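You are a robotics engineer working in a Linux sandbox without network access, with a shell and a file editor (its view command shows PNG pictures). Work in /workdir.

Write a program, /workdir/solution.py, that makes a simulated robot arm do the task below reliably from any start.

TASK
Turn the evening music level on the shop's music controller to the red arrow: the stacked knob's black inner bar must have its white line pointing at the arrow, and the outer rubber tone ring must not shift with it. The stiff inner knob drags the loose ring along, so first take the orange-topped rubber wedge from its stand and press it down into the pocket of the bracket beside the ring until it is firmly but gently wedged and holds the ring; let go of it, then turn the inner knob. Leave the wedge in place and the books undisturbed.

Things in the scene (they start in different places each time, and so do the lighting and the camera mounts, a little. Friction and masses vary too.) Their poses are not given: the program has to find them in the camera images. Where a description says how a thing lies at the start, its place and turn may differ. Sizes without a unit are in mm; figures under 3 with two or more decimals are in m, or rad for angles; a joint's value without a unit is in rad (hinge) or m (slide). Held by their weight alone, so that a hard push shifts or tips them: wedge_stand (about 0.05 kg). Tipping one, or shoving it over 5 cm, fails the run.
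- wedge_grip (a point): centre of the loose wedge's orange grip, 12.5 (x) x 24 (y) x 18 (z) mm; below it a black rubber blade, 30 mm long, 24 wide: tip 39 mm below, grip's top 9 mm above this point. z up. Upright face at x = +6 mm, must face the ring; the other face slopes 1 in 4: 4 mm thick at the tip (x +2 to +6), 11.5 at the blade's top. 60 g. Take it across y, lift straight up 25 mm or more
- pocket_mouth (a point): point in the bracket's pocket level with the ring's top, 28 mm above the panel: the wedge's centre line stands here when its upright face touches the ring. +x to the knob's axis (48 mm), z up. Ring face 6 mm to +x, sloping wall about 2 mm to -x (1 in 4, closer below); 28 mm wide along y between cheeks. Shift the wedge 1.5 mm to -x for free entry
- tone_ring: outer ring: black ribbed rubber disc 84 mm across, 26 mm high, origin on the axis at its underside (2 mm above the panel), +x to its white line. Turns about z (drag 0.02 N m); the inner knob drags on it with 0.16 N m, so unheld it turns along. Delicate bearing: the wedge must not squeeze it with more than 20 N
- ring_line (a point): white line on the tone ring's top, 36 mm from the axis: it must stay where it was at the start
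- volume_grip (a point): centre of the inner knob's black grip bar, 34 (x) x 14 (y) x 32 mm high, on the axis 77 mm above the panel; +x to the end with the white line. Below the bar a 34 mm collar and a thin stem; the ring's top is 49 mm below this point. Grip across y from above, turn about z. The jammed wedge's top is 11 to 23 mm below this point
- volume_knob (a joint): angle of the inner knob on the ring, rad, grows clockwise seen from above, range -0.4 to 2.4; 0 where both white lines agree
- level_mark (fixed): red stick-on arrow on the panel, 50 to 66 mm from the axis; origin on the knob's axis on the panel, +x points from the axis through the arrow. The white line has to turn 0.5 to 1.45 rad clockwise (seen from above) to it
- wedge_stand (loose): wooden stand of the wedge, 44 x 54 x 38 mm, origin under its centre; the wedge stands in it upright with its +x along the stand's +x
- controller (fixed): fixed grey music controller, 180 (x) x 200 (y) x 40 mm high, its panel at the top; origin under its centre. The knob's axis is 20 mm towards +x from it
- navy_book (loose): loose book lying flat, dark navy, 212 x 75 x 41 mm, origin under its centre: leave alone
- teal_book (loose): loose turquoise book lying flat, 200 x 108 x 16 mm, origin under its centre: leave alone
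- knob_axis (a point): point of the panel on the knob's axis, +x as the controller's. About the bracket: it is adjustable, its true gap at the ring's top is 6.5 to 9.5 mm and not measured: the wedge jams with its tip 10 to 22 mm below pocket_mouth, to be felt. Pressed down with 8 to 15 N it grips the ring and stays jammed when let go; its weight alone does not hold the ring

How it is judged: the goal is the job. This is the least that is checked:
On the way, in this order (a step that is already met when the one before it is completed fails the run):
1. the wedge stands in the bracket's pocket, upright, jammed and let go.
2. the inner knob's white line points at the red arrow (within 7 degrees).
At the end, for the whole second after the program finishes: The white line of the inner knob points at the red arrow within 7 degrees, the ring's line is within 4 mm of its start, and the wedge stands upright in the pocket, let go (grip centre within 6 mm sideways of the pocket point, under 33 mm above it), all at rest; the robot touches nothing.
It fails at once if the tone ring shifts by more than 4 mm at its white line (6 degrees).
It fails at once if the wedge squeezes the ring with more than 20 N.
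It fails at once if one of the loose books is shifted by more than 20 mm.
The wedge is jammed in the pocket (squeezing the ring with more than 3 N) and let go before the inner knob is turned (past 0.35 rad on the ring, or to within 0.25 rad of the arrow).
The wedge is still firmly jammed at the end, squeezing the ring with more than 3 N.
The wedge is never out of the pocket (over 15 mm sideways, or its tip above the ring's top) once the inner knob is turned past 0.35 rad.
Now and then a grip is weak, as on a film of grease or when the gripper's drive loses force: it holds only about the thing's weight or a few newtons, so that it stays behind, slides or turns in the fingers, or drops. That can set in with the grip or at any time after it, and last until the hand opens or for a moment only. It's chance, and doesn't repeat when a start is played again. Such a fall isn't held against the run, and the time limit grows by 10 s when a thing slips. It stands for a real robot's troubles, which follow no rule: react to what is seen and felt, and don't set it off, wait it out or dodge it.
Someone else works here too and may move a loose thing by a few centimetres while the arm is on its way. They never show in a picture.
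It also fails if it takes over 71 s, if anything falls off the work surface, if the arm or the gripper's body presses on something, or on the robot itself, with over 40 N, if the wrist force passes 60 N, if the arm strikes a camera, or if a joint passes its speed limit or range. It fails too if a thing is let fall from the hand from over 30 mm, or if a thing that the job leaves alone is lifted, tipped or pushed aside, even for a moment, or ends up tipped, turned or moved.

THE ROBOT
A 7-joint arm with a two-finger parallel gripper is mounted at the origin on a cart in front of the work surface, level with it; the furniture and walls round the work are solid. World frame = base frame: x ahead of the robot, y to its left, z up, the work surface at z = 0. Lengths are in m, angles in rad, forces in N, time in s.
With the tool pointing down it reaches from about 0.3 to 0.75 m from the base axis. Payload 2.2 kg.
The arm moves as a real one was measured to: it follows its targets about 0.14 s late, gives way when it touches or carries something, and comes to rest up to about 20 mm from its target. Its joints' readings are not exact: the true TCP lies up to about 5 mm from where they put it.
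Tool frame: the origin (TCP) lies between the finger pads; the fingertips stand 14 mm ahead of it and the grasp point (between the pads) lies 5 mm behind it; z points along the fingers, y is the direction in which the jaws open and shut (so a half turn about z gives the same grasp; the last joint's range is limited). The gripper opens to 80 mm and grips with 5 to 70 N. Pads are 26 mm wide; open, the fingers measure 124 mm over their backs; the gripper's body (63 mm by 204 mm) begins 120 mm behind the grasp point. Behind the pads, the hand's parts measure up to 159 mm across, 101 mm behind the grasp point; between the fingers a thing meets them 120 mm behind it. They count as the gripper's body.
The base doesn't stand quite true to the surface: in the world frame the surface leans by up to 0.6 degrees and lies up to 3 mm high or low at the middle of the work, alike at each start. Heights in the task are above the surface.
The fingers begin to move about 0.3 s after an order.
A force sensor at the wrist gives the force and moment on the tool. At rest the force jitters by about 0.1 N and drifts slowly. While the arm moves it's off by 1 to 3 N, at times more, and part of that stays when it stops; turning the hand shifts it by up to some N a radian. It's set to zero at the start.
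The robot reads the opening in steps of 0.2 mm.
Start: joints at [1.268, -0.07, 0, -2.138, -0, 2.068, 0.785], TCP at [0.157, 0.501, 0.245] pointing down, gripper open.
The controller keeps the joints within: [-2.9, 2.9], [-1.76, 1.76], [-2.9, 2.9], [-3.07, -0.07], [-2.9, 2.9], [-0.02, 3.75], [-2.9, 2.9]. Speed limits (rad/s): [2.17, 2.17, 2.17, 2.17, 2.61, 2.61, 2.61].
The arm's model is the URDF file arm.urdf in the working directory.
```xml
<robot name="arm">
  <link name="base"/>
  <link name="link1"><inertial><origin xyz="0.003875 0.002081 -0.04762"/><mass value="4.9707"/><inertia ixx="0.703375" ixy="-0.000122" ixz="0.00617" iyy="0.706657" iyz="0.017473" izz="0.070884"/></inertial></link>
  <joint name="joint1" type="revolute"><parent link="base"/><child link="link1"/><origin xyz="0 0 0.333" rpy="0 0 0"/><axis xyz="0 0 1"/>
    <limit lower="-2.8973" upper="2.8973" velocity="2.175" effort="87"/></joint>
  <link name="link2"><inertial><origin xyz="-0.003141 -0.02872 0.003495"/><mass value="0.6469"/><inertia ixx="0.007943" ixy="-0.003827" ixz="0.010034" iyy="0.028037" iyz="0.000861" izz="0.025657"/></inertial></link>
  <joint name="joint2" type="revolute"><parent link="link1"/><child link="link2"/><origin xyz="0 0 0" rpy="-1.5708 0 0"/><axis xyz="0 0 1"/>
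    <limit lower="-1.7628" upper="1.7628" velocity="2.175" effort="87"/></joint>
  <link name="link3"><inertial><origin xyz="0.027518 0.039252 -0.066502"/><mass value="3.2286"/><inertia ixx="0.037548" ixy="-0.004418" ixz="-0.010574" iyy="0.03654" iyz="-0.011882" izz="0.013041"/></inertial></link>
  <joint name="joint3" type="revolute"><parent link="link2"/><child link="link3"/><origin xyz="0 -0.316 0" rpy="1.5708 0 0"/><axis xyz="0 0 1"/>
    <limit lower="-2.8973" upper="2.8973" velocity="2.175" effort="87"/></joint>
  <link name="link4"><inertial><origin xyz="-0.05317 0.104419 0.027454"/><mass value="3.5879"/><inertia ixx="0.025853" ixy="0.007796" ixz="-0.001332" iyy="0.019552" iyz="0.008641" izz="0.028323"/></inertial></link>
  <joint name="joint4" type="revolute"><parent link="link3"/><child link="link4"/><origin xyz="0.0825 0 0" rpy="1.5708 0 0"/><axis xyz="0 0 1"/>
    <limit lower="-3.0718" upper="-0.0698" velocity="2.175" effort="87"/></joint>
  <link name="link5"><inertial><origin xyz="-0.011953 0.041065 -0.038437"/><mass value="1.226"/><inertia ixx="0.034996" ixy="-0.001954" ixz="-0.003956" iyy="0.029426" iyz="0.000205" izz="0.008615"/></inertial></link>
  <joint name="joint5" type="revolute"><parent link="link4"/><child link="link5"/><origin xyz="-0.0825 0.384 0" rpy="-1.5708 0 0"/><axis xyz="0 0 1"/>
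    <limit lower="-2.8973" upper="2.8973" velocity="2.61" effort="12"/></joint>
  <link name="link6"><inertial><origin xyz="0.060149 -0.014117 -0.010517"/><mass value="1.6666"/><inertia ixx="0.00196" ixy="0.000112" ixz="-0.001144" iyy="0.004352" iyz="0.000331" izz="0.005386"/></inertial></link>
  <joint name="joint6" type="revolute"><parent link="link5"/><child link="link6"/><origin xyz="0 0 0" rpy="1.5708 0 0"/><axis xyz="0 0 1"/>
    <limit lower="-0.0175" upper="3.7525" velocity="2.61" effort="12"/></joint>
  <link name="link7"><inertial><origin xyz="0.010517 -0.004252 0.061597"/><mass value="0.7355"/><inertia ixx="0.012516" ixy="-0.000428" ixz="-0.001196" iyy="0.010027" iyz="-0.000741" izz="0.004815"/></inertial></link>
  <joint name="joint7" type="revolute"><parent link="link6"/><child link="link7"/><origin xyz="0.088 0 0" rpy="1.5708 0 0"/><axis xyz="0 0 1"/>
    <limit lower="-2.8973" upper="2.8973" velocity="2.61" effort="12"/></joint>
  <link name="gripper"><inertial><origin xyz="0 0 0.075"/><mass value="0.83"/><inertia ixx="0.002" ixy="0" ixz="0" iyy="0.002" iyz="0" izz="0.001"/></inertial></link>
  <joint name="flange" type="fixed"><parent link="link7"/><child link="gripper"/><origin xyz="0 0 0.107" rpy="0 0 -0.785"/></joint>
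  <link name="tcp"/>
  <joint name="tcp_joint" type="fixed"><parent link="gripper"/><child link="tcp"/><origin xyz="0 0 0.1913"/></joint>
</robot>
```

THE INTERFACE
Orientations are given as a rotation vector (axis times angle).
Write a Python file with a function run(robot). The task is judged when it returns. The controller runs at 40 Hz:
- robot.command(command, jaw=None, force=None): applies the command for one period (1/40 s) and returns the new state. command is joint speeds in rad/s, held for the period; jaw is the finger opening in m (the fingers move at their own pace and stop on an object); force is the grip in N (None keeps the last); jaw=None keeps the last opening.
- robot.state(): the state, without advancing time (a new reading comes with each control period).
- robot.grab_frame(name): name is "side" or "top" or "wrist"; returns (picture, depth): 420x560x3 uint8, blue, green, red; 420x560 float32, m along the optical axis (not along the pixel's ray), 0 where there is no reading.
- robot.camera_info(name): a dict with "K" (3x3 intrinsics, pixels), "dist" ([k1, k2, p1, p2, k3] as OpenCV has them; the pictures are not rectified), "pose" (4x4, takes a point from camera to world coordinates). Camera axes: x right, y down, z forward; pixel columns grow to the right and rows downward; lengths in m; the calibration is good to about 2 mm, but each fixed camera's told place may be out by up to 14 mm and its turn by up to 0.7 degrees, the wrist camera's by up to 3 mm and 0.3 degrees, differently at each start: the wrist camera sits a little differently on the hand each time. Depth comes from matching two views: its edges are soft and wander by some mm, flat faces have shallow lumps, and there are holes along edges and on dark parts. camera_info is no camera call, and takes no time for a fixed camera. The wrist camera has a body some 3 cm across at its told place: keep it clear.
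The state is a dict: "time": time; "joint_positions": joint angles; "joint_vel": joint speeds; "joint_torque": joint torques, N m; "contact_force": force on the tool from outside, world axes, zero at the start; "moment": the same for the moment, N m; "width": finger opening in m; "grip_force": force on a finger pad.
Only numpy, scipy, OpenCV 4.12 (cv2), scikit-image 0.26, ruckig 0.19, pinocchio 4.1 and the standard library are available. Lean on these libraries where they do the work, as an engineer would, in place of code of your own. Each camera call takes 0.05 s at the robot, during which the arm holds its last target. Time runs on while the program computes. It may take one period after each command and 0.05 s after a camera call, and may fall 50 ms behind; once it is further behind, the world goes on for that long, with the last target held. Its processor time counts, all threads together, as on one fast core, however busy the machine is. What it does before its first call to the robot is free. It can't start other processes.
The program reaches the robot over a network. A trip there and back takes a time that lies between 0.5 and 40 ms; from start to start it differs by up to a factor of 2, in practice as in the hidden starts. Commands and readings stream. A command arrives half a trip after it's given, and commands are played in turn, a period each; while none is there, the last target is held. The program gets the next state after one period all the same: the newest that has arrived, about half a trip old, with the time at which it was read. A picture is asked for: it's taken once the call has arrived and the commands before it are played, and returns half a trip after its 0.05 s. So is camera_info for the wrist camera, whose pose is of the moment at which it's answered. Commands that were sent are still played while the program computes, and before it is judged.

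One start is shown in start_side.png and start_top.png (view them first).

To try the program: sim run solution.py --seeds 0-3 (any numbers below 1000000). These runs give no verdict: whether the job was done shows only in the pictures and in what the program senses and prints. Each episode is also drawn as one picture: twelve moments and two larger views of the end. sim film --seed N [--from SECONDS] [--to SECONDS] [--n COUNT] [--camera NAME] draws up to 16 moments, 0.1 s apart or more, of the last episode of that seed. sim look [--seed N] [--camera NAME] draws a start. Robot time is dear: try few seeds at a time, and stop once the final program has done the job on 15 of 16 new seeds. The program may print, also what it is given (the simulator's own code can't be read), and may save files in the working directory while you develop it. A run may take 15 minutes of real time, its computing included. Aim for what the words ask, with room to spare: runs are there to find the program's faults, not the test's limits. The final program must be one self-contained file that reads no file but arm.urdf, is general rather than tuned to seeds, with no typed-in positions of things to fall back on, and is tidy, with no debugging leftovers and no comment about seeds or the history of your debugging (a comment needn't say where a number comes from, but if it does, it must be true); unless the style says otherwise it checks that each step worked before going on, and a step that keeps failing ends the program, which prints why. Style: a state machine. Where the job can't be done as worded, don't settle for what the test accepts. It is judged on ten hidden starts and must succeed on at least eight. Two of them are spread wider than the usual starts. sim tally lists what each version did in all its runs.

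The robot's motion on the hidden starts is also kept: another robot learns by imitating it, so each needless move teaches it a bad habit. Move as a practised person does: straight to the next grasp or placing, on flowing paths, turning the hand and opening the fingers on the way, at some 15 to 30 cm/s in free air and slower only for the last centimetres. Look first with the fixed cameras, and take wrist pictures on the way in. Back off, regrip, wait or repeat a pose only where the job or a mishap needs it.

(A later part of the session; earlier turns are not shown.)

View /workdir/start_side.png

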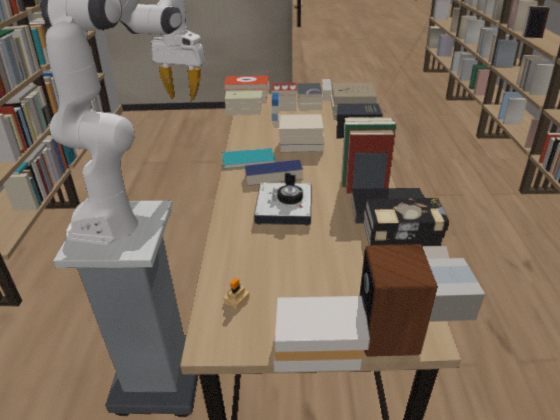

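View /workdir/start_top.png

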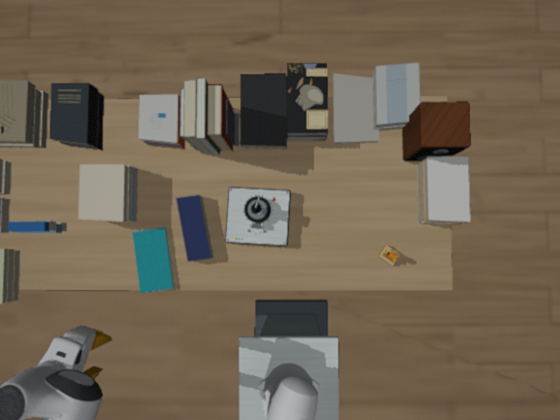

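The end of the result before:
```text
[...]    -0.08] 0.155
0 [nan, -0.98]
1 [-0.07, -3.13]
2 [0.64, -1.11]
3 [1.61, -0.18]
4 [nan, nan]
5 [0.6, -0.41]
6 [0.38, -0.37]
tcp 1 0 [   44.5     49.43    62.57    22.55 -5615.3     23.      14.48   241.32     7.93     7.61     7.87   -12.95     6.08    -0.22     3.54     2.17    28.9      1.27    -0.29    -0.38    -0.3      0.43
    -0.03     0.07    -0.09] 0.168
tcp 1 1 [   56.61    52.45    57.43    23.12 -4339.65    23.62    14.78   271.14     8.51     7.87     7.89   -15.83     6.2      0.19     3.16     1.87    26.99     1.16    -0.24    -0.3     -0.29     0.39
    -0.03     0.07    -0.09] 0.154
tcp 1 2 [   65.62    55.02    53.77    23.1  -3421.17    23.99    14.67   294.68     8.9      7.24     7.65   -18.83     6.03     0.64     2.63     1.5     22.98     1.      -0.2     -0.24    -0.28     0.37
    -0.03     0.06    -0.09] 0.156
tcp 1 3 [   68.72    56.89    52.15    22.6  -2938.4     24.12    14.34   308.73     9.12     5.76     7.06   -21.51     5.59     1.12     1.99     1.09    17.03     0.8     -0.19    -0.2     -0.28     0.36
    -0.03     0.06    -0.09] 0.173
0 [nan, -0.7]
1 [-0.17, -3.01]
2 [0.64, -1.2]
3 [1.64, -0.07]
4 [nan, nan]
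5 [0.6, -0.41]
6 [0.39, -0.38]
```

```bash
cd /workdir; cat > g.py <<'E'
import pickle,cv2,numpy as np
from probe import *
np.set_printoptions(precision=1,suppress=True,linewidth=200)
def rect(im,ci,c,z,r,res):
    g=np.arange(-r,r,res);X,Y=np.meshgrid(-g,-g,indexing='ij')
    P=np.stack([X+c[0],Y+c[1],0*X+z],-1).reshape(-1,3);Ti=np.linalg.inv(ci['pose'])
    uv=cv2.projectPoints(P@Ti[:3,:3].T+Ti[:3,3],np.zeros(3),np.zeros(3),ci['K'],ci['dist'])[0].reshape(*X.shape,2).astype(np.float32)
    return cv2.remap(im,uv,None,cv2.INTER_CUBIC)
R=[]
for i in (0,1):
    log,pics=pickle.load(open(f'd/pr{i}.pkl','rb'))
    for k in range(6):
        im,d,ci,s,x=pics[k];P=cloud(d,ci)[d>0]
        if k<2:
            m_=(np.hypot(*(P[:,:2]-x[:2]).T)<.06);print(np.histogram(P[m_,2]*1e3,np.arange(-6,80,2))[0]);continue
        c=pics[4][4][:2]
        t=P[(abs(P[:,2]-.068)<.006)&(np.hypot(*(P[:,:2]-c).T)<.06)]
        zs=[np.median(P[(abs(P[:,2]-z)<.006)&(np.hypot(*(P[:,:2]-c).T)<r),2]) for z,r in((0,.2),(.04,.08),(.068,.04),(.133,.02))]
        print(i,k,np.array(zs)*1e3)
        if k in(2,3): R.append(np.vstack([rect(im,ci,c,zs[2],.08,.0004),rect(im,ci,c,zs[1],.12,.0006)]))
cv2.imwrite('pics/a.png',np.hstack(R))
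R=[]
for i in range(8):
    o=pickle.load(open(f'd/cap{i}.pkl','rb'));im,d,ci=o['wrist']
    ci=dict(ci,pose=np.linalg.inv(fk(o['state']['joint_positions']))@ci['pose']);P=cloud(d,ci)[(d>0)&(d<.23)]*1e3
    for sg in(1,-1):
        Q=P[sg*P[:,1]>0];out=[]
        for z in(-60,-40,-20,0,8):
            W=Q[abs(Q[:,2]-z)<2]
            if len(W): out+=[np.percentile(W[:,0],90),np.percentile(sg*W[:,1],10),np.percentile(sg*W[:,1],95)]
        print(i,sg,np.array(out),np.percentile(Q[:,2],99.9).round(1))
    R.append(cv2.resize(im[230:330,150:410],None,fx=3,fy=3,interpolation=cv2.INTER_NEAREST))
cv2.imwrite('pics/b.png',np.vstack([np.hstack(R[i:i+2]) for i in (0,2,4,6)]))
E
python3 g.py
```

View /workdir/pics/a.png

View /workdir/pics/b.png

```text
[   0    0    0   41 4347 6398  239   89   60   66   67   80   75  108  549  483   83   82   56   58   69   87  119  448  264   30   40   23   36   21   21   23   32   29   32   35   38   50  266
  174    0    0]
[   0    0    0   13 4596 8772  305  118  119   95   79   90  108  152  774  752  100   88   84   71   85   98  149  537  492   61   53   53   47   48   41   44   48   54   44   72   65   76  349
  333    1    6]
0 2 [  2.6  42.7  70.8 135.5]
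0 3 [  2.8  42.8  70.9 135.7]
0 4 [  2.6  42.7  70.8 135.5]
0 5 [  2.4  42.7  70.7 135.5]
[   0    0    0    0  276 6875 3785  144   86   75   62   79   73   85  138  632  333   89   56   62   64   63   89  146  502  206   39   31   43   40   28   29   34   31   30   38   44   46   81
  320   73    1]
[   0    0    0    0  278 8387 5021  180  142   97  105   76   96  120  171  960  494  114   91   85   98   92  123  194  676  252   49   56   51   51   45   46   50   51   60   56   62   72   99
  457  135    4]
1 2 [  3.3  43.5  71.7 136.3]
1 3 [  3.3  43.5  71.8 136.4]
1 4 [  3.2  43.5  71.7 136.2]
1 5 [  3.   43.3  71.6 136. ]
0 1 [10.7 40.  70.  10.3 39.9 65.1 10.1 39.9 58.6 10.2 39.4 50.6 10.3 39.5 51.6] 21.6
0 -1 [10.5 39.8 69.6 10.3 39.8 64.6  9.7 39.7 56.3  9.9 40.2 58.3  9.5 40.3 53.1] 24.1
1 1 [ 9.8 39.3 69.2  9.5 39.7 64.2  9.4 39.6 56.1  9.  39.3 55.   9.1 39.4 53.9] 28.9
1 -1 [ 9.8 40.5 71.   9.8 40.3 65.5  9.6 40.3 58.6  9.2 40.  50.9  9.7 40.  52.8] 27.1
2 1 [12.1 39.2 69.  11.9 39.2 64.2 11.8 39.  58.  11.2 38.8 48.  11.3 39.1 61.6] 31.7
2 -1 [12.  40.9 69.9 11.9 40.8 64.2 11.5 40.7 57.  11.6 40.8 55.4 11.4 41.1 51.8] 24.4
3 1 [10.9 37.1 67.8 10.5 37.1 62.5 10.4 37.3 54.  10.7 36.7 45.8 10.2 36.7 49.6] 28.0
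3 -1 [10.5 42.7 73.  10.2 43.  67.2 10.1 42.8 61.2  9.9 43.  56.2 10.  43.2 57.7] 25.8
4 1 [13.  38.9 70.3 12.9 39.  65.  12.6 38.8 57.3 12.2 38.5 49.7 12.3 38.7 47. ] 26.5
4 -1 [12.5 40.6 71.2 12.5 40.7 65.9 12.1 40.6 58.8 12.  40.8 51.  11.7 40.7 57.2] 27.0
5 1 [13.8 39.7 70.7 13.7 39.9 66.7 13.6 39.9 61.5 13.5 39.7 51.7 13.4 39.8 55.3] 29.2
5 -1 [14.1 40.3 70.4 13.9 40.1 64.7 13.6 40.  58.7 13.7 40.3 49.8 14.  40.1 50.8] 26.7
6 1 [12.  40.2 70.1 11.6 40.2 64.4 11.4 39.8 58.9 10.7 40.  62.4 11.3 40.2 69.8] 23.8
6 -1 [11.5 40.1 70.3 11.1 40.2 64.2 11.  39.9 56.4 11.  40.1 51.8 10.9 40.4 68.8] 27.7
7 1 [12.  38.3 68.3 11.7 38.4 62.5 11.4 38.5 54.8 11.2 38.3 52.6 11.5 38.4 57. ] 28.1
7 -1 [11.6 41.6 72.  11.5 41.6 66.3 11.1 41.7 59.  11.  41.8 59.5 10.3 41.9 71.1] 29.5
```

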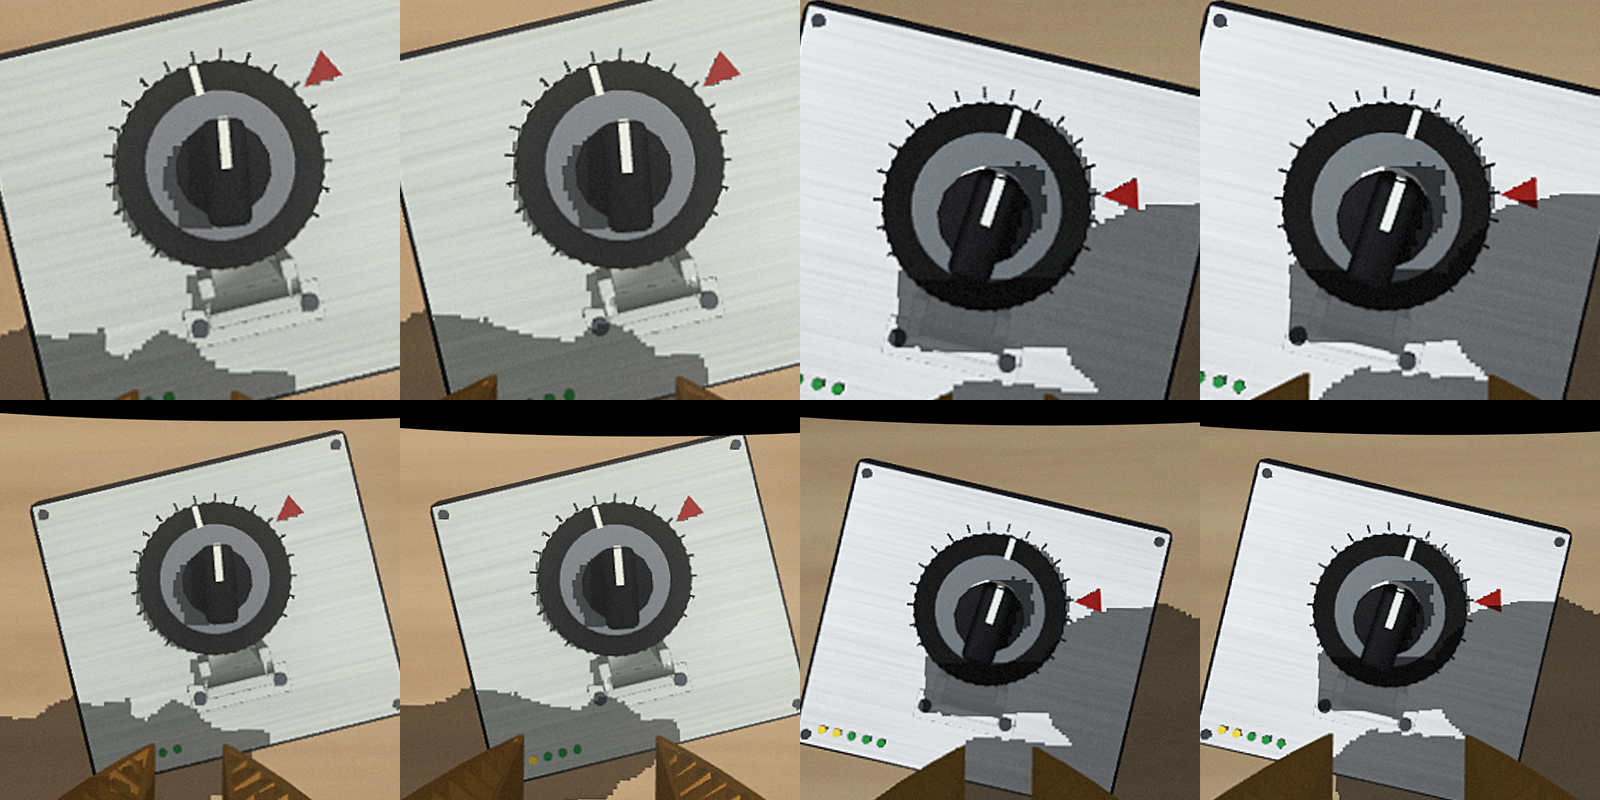

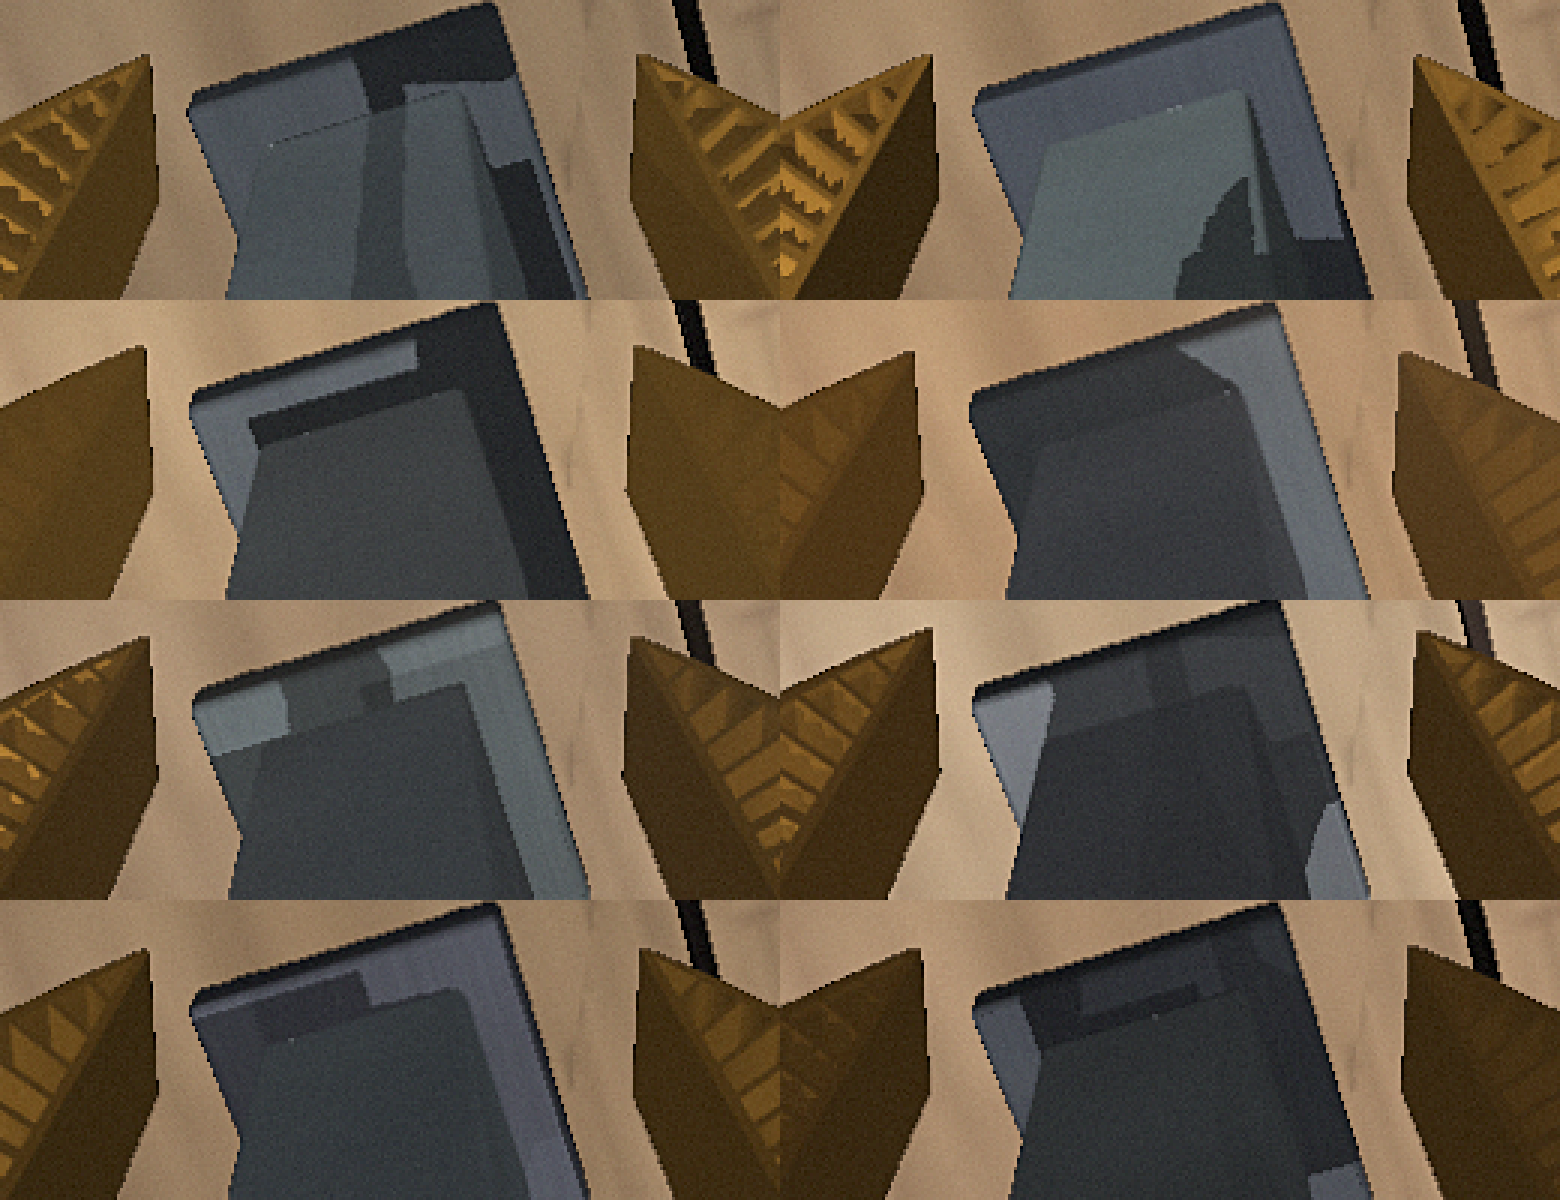

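```bash
cd /workdir; cat > p_head.py <<'E'
"""Jam the tone ring with the rubber wedge, then turn the inner knob to the red arrow."""
from collections import deque
from dataclasses import dataclass

import cv2
import numpy as np
import pinocchio as pin
from scipy.optimize import least_squares
from scipy.spatial.transform import Rotation

cv2.setNumThreads(1)

DT = 1 / 40
MM = 1e-3
UP = np.array([0.0, 0.0, 1.0])


class StepFailed(Exception):
    """A step can't be done; the message says why."""


def wrap(angle, period=2 * np.pi):
    return (angle + period / 2) % period - period / 2


def heading(yaw):
    return np.array([np.cos(yaw), np.sin(yaw), 0.0])


def bearing(vector):
    return np.arctan2(vector[1], vector[0])


def transform(matrix, points):
    return points @ matrix[:3, :3].T + matrix[:3, 3]


E
cat > p_arm.py <<'E'
# ---------------------------------------------------------------- the arm

# The arm's own controller is a soft spring and damper, in joint space and at the flange.
JOINT_STIFFNESS = np.diag([40.0, 30, 50, 25, 35, 25, 10])
JOINT_DAMPING = np.diag([4.0, 6, 5, 5, 3, 2, 1])
FLANGE_STIFFNESS = np.diag([400.0] * 3 + [15.0] * 3)
FLANGE_DAMPING = np.diag([37.0] * 3 + [2.0] * 3)
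JOINT_FRICTION = np.array([0.85, 1.3, 0.85, 0.85, 0.6, 0.48, 0.37])
JOINT_LOAD = np.array([0.0, -1.5, -0.2, 0.7, 0.0, 0.1, 0.0])
COMMAND_LIMIT = np.array([1.6] * 4 + [2.1] * 3)
READING_LAG = 2  # periods between a command and the reading that shows it
HAND_DOWN = np.diag([1.0, -1.0, -1.0])


def hand_pose(position, yaw, pitch=0.0):
    """A pose as the arm takes it: x, y, z, yaw, pitch (0 with the fingers down)."""
    return np.r_[position, yaw, pitch]


def hand_rotation(pose):
    return pin.rpy.rpyToMatrix(0.0, pose[4], pose[3]) @ HAND_DOWN


class Arm:
    """Follows a sum of overlapping minimum-jerk strokes, making up for lag and friction."""

    def __init__(self, robot, model):
        self.robot, self.model, self.data = robot, model, model.createData()
        self.tcp_id, self.flange_id = model.getFrameId("tcp"), model.getFrameId("gripper")
        self.state = robot.state()
        self.target = self.q.copy()
        self.wanted = deque([self.q.copy()] * (READING_LAG + 1), maxlen=READING_LAG + 1)
        self.base = self.measured_pose()
        self.strokes = []
        self.clock = 0.0
        self.trim = JOINT_LOAD.copy()
        self.correction = np.zeros(7)
        self.soft = False
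        self.push = np.zeros(3)
        self.jaw, self.grip = None, None
        self.forces = deque([self.state["contact_force"]] * 8, maxlen=8)
        self.force_zero = np.zeros(3)

    @property
    def q(self):
        return self.state["joint_positions"]

    @property
    def width(self):
        return self.state["width"]

    @property
    def force(self):
        return (self.forces[-1] + self.forces[-2]) / 2 - self.force_zero

    @property
    def goal(self):
        return self.base + sum(step for _, _, step in self.strokes)

    @property
    def time_left(self):
        return max([start + span - self.clock for start, span, _ in self.strokes], default=0.0)

    def tare(self):
        self.force_zero = np.mean(self.forces, axis=0)

    def tcp(self, q=None):
        pin.framesForwardKinematics(self.model, self.data, self.q if q is None else q)
        return self.data.oMf[self.tcp_id].homogeneous.copy()

    def measured_pose(self):
        tcp = self.tcp()
        _, pitch, yaw = pin.rpy.matrixToRpy(tcp[:3, :3] @ HAND_DOWN)
        upright_yaw = self.q[0] + self.q[2] - self.q[6] + np.pi / 4
        return hand_pose(tcp[:3, 3], upright_yaw + wrap(yaw - upright_yaw), pitch)

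    def jacobian(self, q, frame):
        return pin.computeFrameJacobian(self.model, self.data, q, frame, pin.LOCAL_WORLD_ALIGNED)

    def solve(self, pose, q, rounds=2):
        """Joint angles for a pose, with the third joint kept at zero."""
        rotation = hand_rotation(pose)
        for _ in range(rounds):
            tcp = self.tcp(q)
            error = np.r_[pose[:3] - tcp[:3, 3], pin.log3(rotation @ tcp[:3, :3].T), -q[2]]
            q = q + np.linalg.solve(np.vstack([self.jacobian(q, self.tcp_id), np.eye(7)[2]]), error)
        return q

    def reference(self):
        pose = self.base.copy()
        for start, span, step in self.strokes:
            s = min(max((self.clock - start) / span, 0.0), 1.0)
            pose += step * s**3 * (10 - 15 * s + 6 * s * s)
        return pose

    def move(self, pose, speed=0.25, least=0.5, delay=0.0):
        """Adds a stroke from the present goal to the pose; speed is its mean."""
        step = pose - self.goal
        span = max(least, np.linalg.norm(step[:3]) / speed, np.abs(step[3:]).max() / 0.9)
        self.strokes.append((self.clock + delay, span, step))

    def stop(self):
        """Drops all strokes and stays where the hand is."""
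        self.strokes, self.base = [], self.measured_pose()
        self.wanted.extend([self.solve(self.base, self.q)] * self.wanted.maxlen)

    def tick(self):
        self.clock += DT
        for start, span, step in self.strokes:
            if start + span <= self.clock:
                self.base = self.base + step
        self.strokes = [s for s in self.strokes if s[0] + s[1] > self.clock]
        q = self.solve(self.reference(), self.wanted[-1])
        if np.any(q < self.model.lowerPositionLimit + 0.02) or np.any(q > self.model.upperPositionLimit - 0.02):
            raise StepFailed("the move would take a joint to its limit")
        speed = (q - self.wanted[-1]) / DT
        acceleration = (q - 2 * self.wanted[-1] + self.wanted[-2]) / DT**2
        error = self.wanted[-READING_LAG] - self.q
        self.wanted.append(q)

        flange = self.jacobian(q, self.flange_id)
        stiffness = JOINT_STIFFNESS + flange.T @ FLANGE_STIFFNESS @ flange
        damping = JOINT_DAMPING + flange.T @ FLANGE_DAMPING @ flange
        if self.soft:
            feedback = 0.8 * JOINT_FRICTION * np.tanh(speed / 0.01)
        else:
            feedback = 0.8 * JOINT_FRICTION * np.tanh(speed / 0.01 + error / 0.0015) + 0.8 * stiffness @ error
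            self.trim += DT * 4.0 * stiffness @ np.clip(error, -0.004, 0.004)
            self.trim = np.clip(self.trim, JOINT_LOAD - 1.5 * JOINT_FRICTION, JOINT_LOAD + 1.5 * JOINT_FRICTION)
        self.correction += 0.5 * (feedback - self.correction)
        torque = damping @ speed + self.trim + self.correction + self.jacobian(q, self.tcp_id)[:3].T @ self.push
        torque += pin.crba(self.model, self.data, q) @ np.clip(acceleration, -4, 4)
        target = np.clip(q + np.linalg.solve(stiffness, torque),
                         self.model.lowerPositionLimit + 0.01, self.model.upperPositionLimit - 0.01)
        command = np.clip((target - self.target) / DT, -COMMAND_LIMIT, COMMAND_LIMIT)
        self.target += command * DT
        self.state = self.robot.command(command, jaw=self.jaw, force=self.grip)
        self.forces.append(self.state["contact_force"])

    def wait(self, seconds):
        for _ in range(round(seconds / DT)):
            self.tick()

    def run(self, left=0.0):
        """Goes on until the strokes have only so many seconds left."""
        while self.time_left > left:
            self.tick()

    def settle(self, tolerance, timeout=0.6):
        self.run()
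        for _ in range(round(timeout / DT)):
            if np.linalg.norm(self.tcp()[:3, 3] - self.base[:3]) < tolerance:
                break
            self.tick()


E
cat > osim.py <<'E'
exec(open('p_head.py').read()+open('p_arm.py').read())
np.set_printoptions(precision=1,suppress=True,linewidth=200)
model=pin.buildModelFromUrdf('arm.urdf')
class Fake:
    def __init__(s,fs=1,lat=1):
        s.d=model.createData();s.q=np.array([1.268,-.07,0,-2.138,0,2.068,.785]);s.v=np.zeros(7);s.t=s.q.copy();s.time=0
        s.f=np.array([.9,1.5,.9,.88,.8,.5,.38])*fs;s.b=np.array([-.1,-1.6,-.25,.75,0,.1,0]);s.buf=deque([s.rd()]*(lat+1),maxlen=lat+1)
    def rd(s): return dict(time=s.time,joint_positions=s.q.copy(),contact_force=np.zeros(3),width=.08)
    def state(s): return s.buf[0]
    def command(s,c,jaw=None,force=None):
        h=DT/10;fl=model.getFrameId('gripper')
        J=pin.computeFrameJacobian(model,s.d,s.q,fl,pin.LOCAL_WORLD_ALIGNED);K=JOINT_STIFFNESS+J.T@FLANGE_STIFFNESS@J;D=JOINT_DAMPING+J.T@FLANGE_DAMPING@J
        M=pin.crba(model,s.d,s.q)+np.eye(7)*.1;A=np.linalg.inv(M+h*D);lam=np.zeros(7)
        for i in range(10):
            s.t=s.t+c*h;v=A@(M@s.v+h*(K@(s.t-s.q)-s.b))+A@lam
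            for it in range(6):
                for j in range(7):
                    n=np.clip(lam[j]-v[j]/A[j,j],-s.f[j]*h,s.f[j]*h);v+=A[:,j]*(n-lam[j]);lam[j]=n
            s.v=v;s.q=s.q+h*v
        s.time+=DT;s.buf.append(s.rd());return s.buf[0]
for fs,lat in((1,1),(.7,2),(1.3,1)):
    a=Arm(Fake(fs,lat),model);print(fs,lat)
    for p,l in(([.5,-.3,.13,.4,0],.5),([.503,-.295,.065,.45,0],1),([.55,0,.19,0,0],.5),([.553,.002,.115,0,0],1),([.554,.001,.115,0,0],.4),([.554,.001,.09,0,0],1.2)):
        a.move(np.array(p),least=l);E=[]
        while a.time_left>0:
            a.tick();E.append(a.tcp()[:3,3]-a.tcp(a.wanted[-lat-1])[:3,3])
        o=[np.abs(E).max(0)*1e3]
        for i in range(4):
            o.append((a.measured_pose()-a.base)*1e3);a.wait(.15)
        print(*o)
E
python3 osim.py
```

```text
1 1
[1.4 1.5 1.3] [-0.2  0.6  0.1 -0.6 -0.3] [-0.2  0.6  0.1 -0.6 -0.3] [-0.1  0.5  0.1 -0.6 -0.3] [-0.   0.5  0.2 -0.4 -0.5]
[1.1 1.9 1.5] [ 0.3 -0.2  0.9  0.2 -0.1] [ 0.1 -0.1  0.7  0.2  0.2] [-0.1  0.1  0.6  0.2  0.5] [-0.1  0.   0.6  0.2  0.4]
[1.6 3.7 4.6] [ 0.7 -1.  -1.  -4.   1.4] [ 0.6 -1.  -0.5 -1.5  0.6] [ 0.3 -0.8 -0.4 -0.7  0.6] [ 0.3 -0.5 -0.4 -0.2  0.6]
[2.5 0.5 2.8] [ 0.2 -0.   1.2  1.5 -1.1] [ 0.2 -0.   1.2  1.5 -0.9] [-0.  -0.   0.7  1.5 -0.1] [-0.1 -0.   0.5  1.3  0.2]
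[1.6 1.  0.7] [-1.6  1.  -0.7  1.1  2.4] [-1.   0.8 -0.2  0.8  1.3] [-0.5  0.4  0.2  0.1  0.4] [-0.5  0.4  0.2  0.   0.4]
[1.1 0.4 0.6] [ 0.3  0.1  0.2 -0.4 -0.2] [ 0.3  0.1  0.2 -0.4 -0.2] [ 0.3  0.1  0.2 -0.4 -0.2] [ 0.3  0.1  0.1 -0.5 -0.1]
0.7 2
[2.5 9.5 1.4] [ 0.6 -0.7  0.5 -1.8 -0.6] [-0.1 -0.3 -0.1 -1.3  0.2] [-0.3 -0.1 -0.4 -1.3  0.6] [-0.3 -0.1 -0.4 -1.3  0.6]
[0.9 1.3 4.6] [ 0.9 -0.7 -0.   2.  -1.2] [ 0.5 -0.1 -0.2 -0.7 -0.2] [ 0.   0.2 -0.4 -0.7  0.6] [ 0.   0.2 -0.4 -0.7  0.6]
[ 2.4 10.6  5.2] [-0.3  2.3  1.1 -8.7  1.5] [-0.4 -0.9 -0.   1.2  0.2] [-0.3 -0.7 -0.4  2.3 -0.4] [-0.4  1.5 -0.1 -2.1  0.3]
[1.  1.  5.7] [ 0.8 -0.1 -0.4  0.3 -1.1] [ 0.3 -0.1 -0.2  0.3  0.3] [-0.1 -0.1 -0.3  0.3  1.4] [-0.1 -0.1 -0.3  0.3  1.4]
[0.6 0.8 0.4] [-0.2  0.9  0.4  0.3 -0.4] [ 0.1  0.7  0.6  0.  -1. ] [ 0.1  0.3  0.6 -0.6 -1. ] [-0.   0.3  0.4 -0.6 -0.6]
[0.5 0.3 2. ] [-0.3  0.2 -0.8 -0.6  0.6] [-0.3  0.1 -0.8 -0.6  0.6] [-0.2  0.1 -0.7 -0.7  0.4] [-0.1  0.1 -0.4 -0.5 -0.1]
1.3 1
[3.  2.6 2.4] [-0.   0.4  0.  -0.7 -0.8] [-0.   0.4  0.1 -0.7 -0.8] [ 0.   0.4  0.2 -0.6 -0.7] [ 0.   0.4  0.2 -0.5 -0.7]
[1.9 2.8 1.5] [ 1.1 -0.5  1.5 -0.   0.4] [ 0.6 -0.2  1.  -0.   0.9] [ 0.2  0.1  0.3 -0.   0.9] [ 0.2  0.   0.2 -0.   0.6]
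[3.1 5.4 5.2] [ 0.8 -0.8 -1.4 -0.1  0.6] [ 0.9 -0.8 -0.9 -0.1 -0.4] [ 0.8 -0.8 -0.4 -0.1 -0.7] [ 0.8 -0.7 -0.3  0.1 -0.6]
[4.5 0.5 4.7] [-0.2  0.   2.2  1.6 -0.2] [-0.4  0.   1.9  1.6  0.4] [-0.5  0.   0.8  1.6  1.3] [-0.2  0.   0.4  1.5  0.9]
[1.4 1.  0.4] [-1.4  1.  -0.   1.2  1.5] [-1.3  1.  -0.1  1.2  1.4] [-1.2  1.  -0.1  1.2  1.1] [-1.2  1.  -0.1  1.1  1.1]
[1.9 0.6 0.5] [ 0.5  0.2  0.5 -0.3 -0.6] [ 0.5  0.2  0.5 -0.3 -0.6] [ 0.4  0.2  0.5 -0.4 -0.6] [ 0.2  0.1  0.4 -0.4 -0.2]
```

```bash
cd /workdir; cat > p_vis.py <<'E'
# ---------------------------------------------------------------- seeing

PANEL_HEIGHT = 40 * MM
RING_TOP = 28 * MM  # above the panel
RING_RADIUS = 42 * MM
BAR_TOP = 93 * MM  # above the panel
POCKET_RADIUS = 48 * MM
GRIP_HALF = np.array([6.25, 12.0, 9.0]) * MM
GRIP_CORNERS = GRIP_HALF * [(x, y, z) for x in (-1, 1) for y in (-1, 1) for z in (-1, 1)]
BLADE_EDGE = np.array([6.0, 0.0, -39.0]) * MM  # lower edge of the wedge's upright face
FINGER_FRONT = 11.6 * MM  # the fingers' face towards the wrist camera, 40 mm behind the TCP


class Camera:
    def __init__(self, robot, name):
        self.robot, self.name = robot, name
        info = robot.camera_info(name)
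        self.matrix, self.distortion, self.pose = info["K"], info["dist"], info["pose"]
        pixels = np.mgrid[:420, :560][::-1].reshape(2, -1).T.astype(np.float32)
        flat = cv2.undistortPoints(pixels[:, None], self.matrix, self.distortion).reshape(420, 560, 2)
        self.rays = np.dstack([flat, np.ones((420, 560), np.float32)])

    def grab(self, pose):
        return View(self, *self.robot.grab_frame(self.name), pose)


class View:
    """One picture with depth, and the camera's pose in the frame that results are wanted in."""

    def __init__(self, camera, picture, depth, pose):
        self.camera, self.picture, self.depth, self.pose = camera, picture, depth, pose
        self.eye = pose[:3, 3]
        self.rays = cv2.transform(camera.rays, pose[:3, :3])
        self.points = self.rays * np.where(depth > 0, depth, np.float32("nan"))[..., None] + self.eye.astype(np.float32)
        self.height = np.ascontiguousarray(self.points[..., 2])
        self.grey = cv2.cvtColor(picture, cv2.COLOR_BGR2GRAY).astype(np.float32)

    def orange(self):
        hsv = cv2.cvtColor(self.picture, cv2.COLOR_BGR2HSV)
        return cv2.inRange(hsv, (5, 160, 55), (15, 255, 255))

    def distance(self, point):
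        """Level distance of each pixel's point from the given one."""
        return cv2.magnitude(self.points[..., 0] - np.float32(point[0]), self.points[..., 1] - np.float32(point[1]))

    def on_level(self, rays, z):
        return self.eye + rays * (z - self.eye[2]) / rays[..., 2:]

    def sample(self, image, points):
        """The image's values where a 2-D array of points appears; NaN outside the picture."""
        local = transform(np.linalg.inv(self.pose), points)
        flat = local[..., :2] / local[..., 2:]
        r2 = np.minimum((flat**2).sum(-1, keepdims=True), 1.5)
        k1, k2, _, _, k3 = self.camera.distortion
        matrix = self.camera.matrix
        pixels = flat * (1 + r2 * (k1 + r2 * (k2 + r2 * k3))) * np.diag(matrix)[:2] + matrix[:2, 2]
        return cv2.remap(image, pixels.astype(np.float32), None, cv2.INTER_LINEAR, borderValue=np.nan)


def blobs(mask, least):
    count, labels, stats, _ = cv2.connectedComponentsWithStats(mask)
    return [labels == i for i in range(1, count) if stats[i, cv2.CC_STAT_AREA] >= least]


def polar_grid(centre, angles, radii):
    directions = np.stack([np.cos(angles), np.sin(angles), 0 * angles], -1)
    return centre + directions[:, None] * radii[None, :, None]


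def annulus(inner, outer):
    reach = int(outer) + 1
    radius = np.hypot(*np.mgrid[-reach:reach + 1, -reach:reach + 1])
    kernel = ((radius >= inner) & (radius <= outer)).astype(np.float32)
    return kernel / kernel.sum()


def mount_error(view):
    """How far the fingers appear from where they are, from a view in the tool frame."""
    band = view.points[(np.abs(view.height + 40 * MM) < 15 * MM) & (np.abs(view.points[..., 1]) < 0.08)]
    fingers = band[band[:, 1] > 0], band[band[:, 1] < 0]
    if min(map(len, fingers)) < 500:
        raise StepFailed("the wrist camera doesn't show the fingers")
    front = np.mean([np.percentile(f[:, 0], 90) for f in fingers])
    middle = (np.percentile(fingers[0][:, 1], 10) + np.percentile(fingers[1][:, 1], 90)) / 2
    return np.array([front - FINGER_FRONT, middle, 0.0])


def work_heights(view):
    """Heights above the work surface in the top view; NaN outside the arm's reach."""
    radius = view.distance((0, 0))
    inside = (radius > 0.27) & (radius < 0.85) & (view.points[..., 0] > 0.2)
    flat = view.points[inside & (np.abs(view.height) < 0.03)][::5]
    rows = np.c_[flat[:, :2], np.ones(len(flat))]
    plane = np.array([0.0, 0.0, np.median(flat[:, 2])])
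    for limit in (10 * MM, 5 * MM):
        near = np.abs(rows @ plane - flat[:, 2]) < limit
        plane = np.linalg.lstsq(rows[near], flat[near, 2], rcond=None)[0]
    return np.where(inside, view.height - view.points[..., :2] @ plane[:2] - plane[2], np.nan)


def spot_wedge(view, heights):
    """Rough centre and yaw of the orange grip in the top view: a small patch that stands free."""
    hsv = cv2.cvtColor(view.picture, cv2.COLOR_BGR2HSV)
    mask = cv2.inRange(hsv, (5, 165, 70), (19, 255, 255)) & ~np.uint8(255 * (heights > 0.1))
    best, best_score = None, 0.0
    for blob in blobs(mask, 5):
        if blob.sum() > 120 or not np.isfinite(heights[blob]).any():
            continue
        z = np.nanmax(view.height[blob])
        points = view.on_level(view.rays[blob], z)
        centre = points.mean(0)
        around = np.abs(view.distance(centre) - 0.05) < 0.01
        free = np.mean(heights[around] < np.nanmax(heights[blob]) - 5 * MM)
        spread, axes = np.linalg.eigh(np.cov(points[:, :2].T))
        score = free * np.maximum(hsv[..., 1][blob] - 165.0, 0).sum() * (np.sqrt(spread[1]) < 12 * MM)
        if score > best_score:
            centre[2] = np.nanmax(heights[blob])
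            best, best_score = (centre, wrap(bearing(axes[:, 0]), np.pi)), score
    if best is None:
        raise StepFailed("the top camera doesn't show the wedge")
    return best


def spot_controller(view, heights):
    """Rough point of the panel on the knob's axis, and the controller's yaw, from the top view."""
    scale = view.camera.matrix[0, 0] / (view.eye[2] - PANEL_HEIGHT)
    saturation = cv2.cvtColor(view.picture, cv2.COLOR_BGR2HSV)[..., 1]
    level = np.abs(heights - PANEL_HEIGHT) < 12 * MM
    panel = (level & (saturation < 60) & (view.grey > 70)).astype(np.float32)
    ring = ((heights > PANEL_HEIGHT + 12 * MM) & (heights < 0.14)).astype(np.float32)
    score = cv2.filter2D(ring, -1, annulus(0, 0.04 * scale)) * cv2.filter2D(panel, -1, annulus(0.05 * scale, 0.068 * scale))
    pixel = np.unravel_index(score.argmax(), score.shape)
    if score[pixel] < 0.3:
        raise StepFailed("the top camera doesn't show the knob")
    near = view.distance(view.points[pixel] if view.depth[pixel] > 0 else view.on_level(view.rays[pixel], 0.1)) < 0.17
    z = np.median(view.height[near & (panel > 0)])
    axis = view.on_level(view.rays[pixel], z + RING_TOP)
    body = max(blobs(np.uint8(near & (panel > 0)), 1), key=np.sum)
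    centre, _, degrees = cv2.minAreaRect(view.on_level(view.rays[body], z)[:, :2].astype(np.float32))
    forward = bearing(axis[:2] - centre)
    return np.r_[axis[:2], PANEL_HEIGHT], forward + wrap(np.radians(degrees) - forward, np.pi / 2)


def find_axis(view, guess):
    """Point of the panel on the knob's axis, from the rim of the grey disc on the ring's top."""
    distance = view.distance(guess)
    panel = view.height[(distance < 0.075) & (np.abs(view.height - guess[2]) < 12 * MM)]
    if len(panel) < 500:
        return None
    z = np.median(panel)
    top = view.height[(distance < 0.05) & (np.abs(view.height - z - RING_TOP) < 4 * MM)]
    if len(top) < 500:
        return None
    z = np.median(top)

    steps = np.arange(-90, 91, 1.5) * MM
    grid = np.stack(np.meshgrid(steps + guess[0], steps + guess[1], [z], indexing="ij"), -1)[:, :, 0]
    rise = view.sample(view.height, grid) - z
    score = cv2.filter2D(np.float32(np.abs(rise) < 5 * MM), -1, annulus(20, 27)) \
        + cv2.filter2D(np.float32(rise < -14 * MM), -1, annulus(29, 33))
    centre = grid[np.unravel_index(score.argmax(), score.shape)]

    angles = np.radians(np.arange(0, 360, 3))
    for reach in (4.0, 2.5):
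        radii = (30 + np.arange(-reach, reach + 0.1, 0.25)) * MM
        grid = polar_grid(centre, angles, radii)
        shade = view.sample(view.grey, grid)
        hidden = (view.sample(view.height, grid) > z + 5 * MM).any(1)
        fall = np.maximum(shade[:, :-1] - shade[:, 1:], 0) ** 2
        good = ~hidden & (shade[:, :3].mean(1) > 1.35 * shade[:, -3:].mean(1) + 4)
        if good.sum() < 35:
            return None
        edge = fall[good] @ (radii[1:] + radii[:-1]) / 2 / fall[good].sum(1)
        rows = np.c_[np.cos(angles[good]), np.sin(angles[good]), np.ones(good.sum())]
        fit = least_squares(lambda p: rows @ p - edge / MM, [0, 0, 30.0], lambda p: rows, loss="cauchy", f_scale=0.3)
        centre = centre + np.r_[fit.x[:2], 0] * MM
    if np.median(np.abs(fit.fun)) > 0.5:
        return None
    return centre - RING_TOP * UP


def find_pocket_yaw(view, axis):
    """Direction from the pocket to the axis: the line of symmetry of the bracket's top."""
    distance = view.distance(axis)
    rise = view.height - axis[2]
    points = view.points[(distance > 46 * MM) & (distance < 70 * MM) & (np.abs(rise - RING_TOP + 2 * MM) < 6 * MM)] - axis
    if len(points) < 150:
        return None
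    yaw = bearing(-np.median(points, axis=0))
    for _ in range(3):
        along, across = points @ heading(yaw), points @ heading(yaw + np.pi / 2)
        inside = (along < -46 * MM) & (np.abs(across) < 28 * MM)
        if inside.sum() < 150:
            return None
        left, right = np.percentile(across[inside], [4, 96])
        yaw += (left + right) / 2 / np.median(along[inside])
    return yaw if 28 * MM < right - left < 42 * MM else None


def find_arrow(view, axis):
    blue, green, red = cv2.split(view.picture.astype(np.int16))
    mask = (2 * red > 3 * green + 20) & (4 * blue > 3 * green - 20) & (np.abs(view.height - axis[2]) < 10 * MM)
    points = view.on_level(view.rays[mask], axis[2]) - axis
    points = points[np.abs(np.linalg.norm(points, axis=1) - 58 * MM) < 12 * MM]
    points = points[np.linalg.norm(points - np.median(points, axis=0), axis=1) < 13 * MM] if len(points) else points
    return bearing(points.mean(0)) if len(points) > 40 else None


def find_line(view, centre, inner, outer):
    """A white line that runs outwards on a black top: the bearing of its middle, and its own direction."""
    angles = np.radians(np.arange(0, 360, 2))
    radii = np.arange(inner, outer, 0.5 * MM)
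    grid = polar_grid(centre, angles, radii)
    side = np.stack([-np.sin(angles), np.cos(angles), 0 * angles], -1)[:, None] * 3.8 * MM
    middle, left, right = (view.sample(view.grey, grid + k * side) + 10 for k in (0, 1, -1))
    score = np.nan_to_num(np.log(middle / np.maximum(left, right))).mean(1)
    if score.max() < 0.35:
        return None
    angle = angles[score.argmax()]
    offsets = np.arange(-4.5, 4.6, 0.25) * MM
    strip = centre + radii[:, None, None] * heading(angle) + offsets[None, :, None] * heading(angle + np.pi / 2)
    shade = view.sample(view.grey, strip)
    weight = np.maximum(shade - (shade.max(1, keepdims=True) + shade.min(1, keepdims=True)) / 2, 0) + 1e-6
    across = weight @ offsets / weight.sum(1)
    if not np.isfinite(across).all():
        return None
    fit = least_squares(lambda p: (p[0] * radii + p[1] * MM - across) / MM, [0.0, 0.0], loss="cauchy", f_scale=0.2)
    return angle + np.arctan(np.median(across / radii)), angle + np.arctan(fit.x[0])


def find_bar_yaw(view, axis):
    line = find_line(view, axis + BAR_TOP * UP, 3 * MM, 15 * MM)
    return None if line is None else line[1]


def find_ring_yaw(view, axis):
    line = find_line(view, axis + RING_TOP * UP, 33 * MM, 39 * MM)
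    return None if line is None else line[0]


def orange_patch(view, guess, reach):
    """The largest patch of orange near a point."""
    mask = cv2.morphologyEx(view.orange(), cv2.MORPH_OPEN, np.ones((3, 3), np.uint8))
    found = []
    for blob in blobs(mask, 120):
        points = view.points[blob & (view.depth > 0)]
        if len(points) > 60 and np.linalg.norm(np.median(points, axis=0) - guess) < reach and np.ptp(np.percentile(points, [10, 90], axis=0), axis=0).max() < 35 * MM:
            found.append(blob)
    return max(found, key=np.sum, default=None)


def find_standing_grip(view, guess):
    """Centre and yaw of the upright wedge's grip: a box fitted to the orange outline."""
    blob = orange_patch(view, guess, 0.1)
    if blob is None:
        return None
    points = view.points[blob & (view.depth > 0)]
    top = points[points[:, 2] > np.percentile(points[:, 2], 90) - 1.5 * MM]
    z = np.median(top[:, 2])
    contour = max(cv2.findContours(np.uint8(blob), cv2.RETR_EXTERNAL, cv2.CHAIN_APPROX_NONE)[0], key=len)[:, 0]
    outline = view.on_level(view.rays[contour[:, 1], contour[:, 0]], z)[:, :2]

    def misfit(p):
        corners = GRIP_CORNERS @ pin.rpy.rpyToMatrix(0, 0, p[2]).T + [p[0] * MM, p[1] * MM, z - GRIP_HALF[2]]
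        flat = view.on_level(corners - view.eye, z)[:, :2]
        hull = flat[cv2.convexHull(np.float32(flat), returnPoints=False)[:, 0]]
        edges = np.roll(hull, -1, 0) - hull
        normals = edges[:, ::-1] * [1, -1] / np.linalg.norm(edges, axis=1, keepdims=True)
        return (outline @ normals.T - (hull * normals).sum(1)).max(1) / MM + 0.3

    yaw = bearing(np.linalg.eigh(np.cov(top[:, :2].T))[1][:, 0])
    fit = least_squares(misfit, np.r_[top[:, :2].mean(0) / MM, yaw], loss="soft_l1", f_scale=0.5, x_scale=[1, 1, 0.1], xtol=1e-5, ftol=1e-3)
    return np.r_[fit.x[:2] * MM, z - GRIP_HALF[2]], wrap(fit.x[2], np.pi), np.mean(np.abs(fit.fun))


E
cat > t1.py <<'E'
exec(open('p_head.py').read()+open('p_arm.py').read()+open('p_vis.py').read())
import pickle,time
from probe import fk
np.set_printoptions(precision=2,suppress=True,linewidth=200)
class R:
    def __init__(s,ci): s.ci=ci
    def camera_info(s,n): return s.ci
def V(im,d,ci,pose=None): return View(Camera(R(ci),''),im,d,ci['pose'] if pose is None else pose)
dg=lambda a: None if a is None else np.round(np.degrees(a),1)
if __name__=='__main__':
  for i in range(8):
    o=pickle.load(open(f'd/cap{i}.pkl','rb'));v=V(*o['top']);t=time.time();h=work_heights(v)
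    w=spot_wedge(v,h);c=spot_controller(v,h);t=time.time()-t
    print(i,w[0]*1e3,dg(w[1]),c[0]*1e3,dg(c[1]),mount_error(V(*o['wrist'],np.linalg.inv(fk(o['state']['joint_positions']))@o['wrist'][2]['pose']))*1e3,'%.3f'%t)
  for i in (0,1):
    log,pics=pickle.load(open(f'd/pr{i}.pkl','rb'))
    for k in range(6):
        im,d,ci,s,x=pics[k];v=V(im,d,ci);t=time.time()
        if k<2: g=find_standing_grip(v,np.r_[x[:2],.06]);print(g[0]*1e3,dg(g[1]),g[2],time.time()-t);continue
        a=find_axis(v,np.r_[pics[4][4][:2]+.01,.04])
        if a is None: print(None);continue
        print(a*1e3,dg(find_pocket_yaw(v,a)),dg(find_arrow(v,a)),dg(find_line(v, a + BAR_TOP * UP, 3 * MM, 15 * MM)),dg(find_ring_yaw(v,a)),time.time()-t)
E
python3 t1.py
```

```text
0 [550.17 239.5   68.61] -19.9 [637.28 -22.8   40.  ] -14.2 [-1.35  0.11  0.  ] 0.033
1 [ 442.73 -168.62   71.48] 18.1 [571.15   0.19  40.  ] -11.9 [-1.99 -0.38  0.  ] 0.024
2 [ 492.99 -360.13   68.46] 8.6 [ 651.85 -107.83   40.  ] 0.8 [ 0.37 -0.82  0.  ] 0.030
3 [483.95 184.69  68.19] -2.4 [588.89   5.79  40.  ] 12.8 [-1.14 -2.87  0.  ] 0.026
4 [487.38 305.73  71.9 ] 59.3 [607.79 -50.14  40.  ] -12.5 [ 1.07 -0.8   0.  ] 0.024
5 [ 511.33 -325.06   64.72] -14.3 [639.37  15.77  40.  ] -6.7 [ 2.28 -0.16  0.  ] 0.025
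6 [ 548.19 -303.79   68.31] -22.4 [543.8  -64.85  40.  ] -3.9 [-0.19  0.04  0.  ] 0.025
7 [ 512.25 -326.47   68.88] -9.4 [510.05  81.99  40.  ] -7.1 [ 0.03 -1.68  0.  ] 0.024
[494.04 173.69  62.97] -6.1 0.35372887176393264 0.008433103561401367
[493.86 173.72  63.19] -5.7 0.3233125524219549 0.005446195602416992
[602.52  -2.9   42.85] 13.8 -48.4 [1.7 4.6] 15.8 0.01558232307434082
[602.51  -2.88  42.93] 13.8 -48.4 [1.6 4.6] 15.8 0.014855384826660156
[602.45  -3.25  42.87] None -48.6 [0.6 4.5] 15.8 0.015758752822875977
[607.04  -2.94  42.85] 14.3 -48.4 [2.4 4.6] 16.0 0.014719724655151367
[540.95 243.44  64.43] -17.3 0.5491572572876132 0.00536799430847168
[540.68 243.32  64.55] -16.3 0.5133683166356151 0.005036592483520508
[640.45 -19.16  43.74] -13.0 -87.6 [337.6 341.2] 341.9 0.015314340591430664
[640.4  -19.2   43.79] -12.7 -87.5 [337.7 341.7] 341.9 0.016175270080566406
[640.43 -19.6   43.73] None -87.5 [337.6 341.2] 341.9 0.015510082244873047
[642.82 -17.4   43.67] None -87.4 [337.9 341.3] 341.9 0.015063047409057617
```

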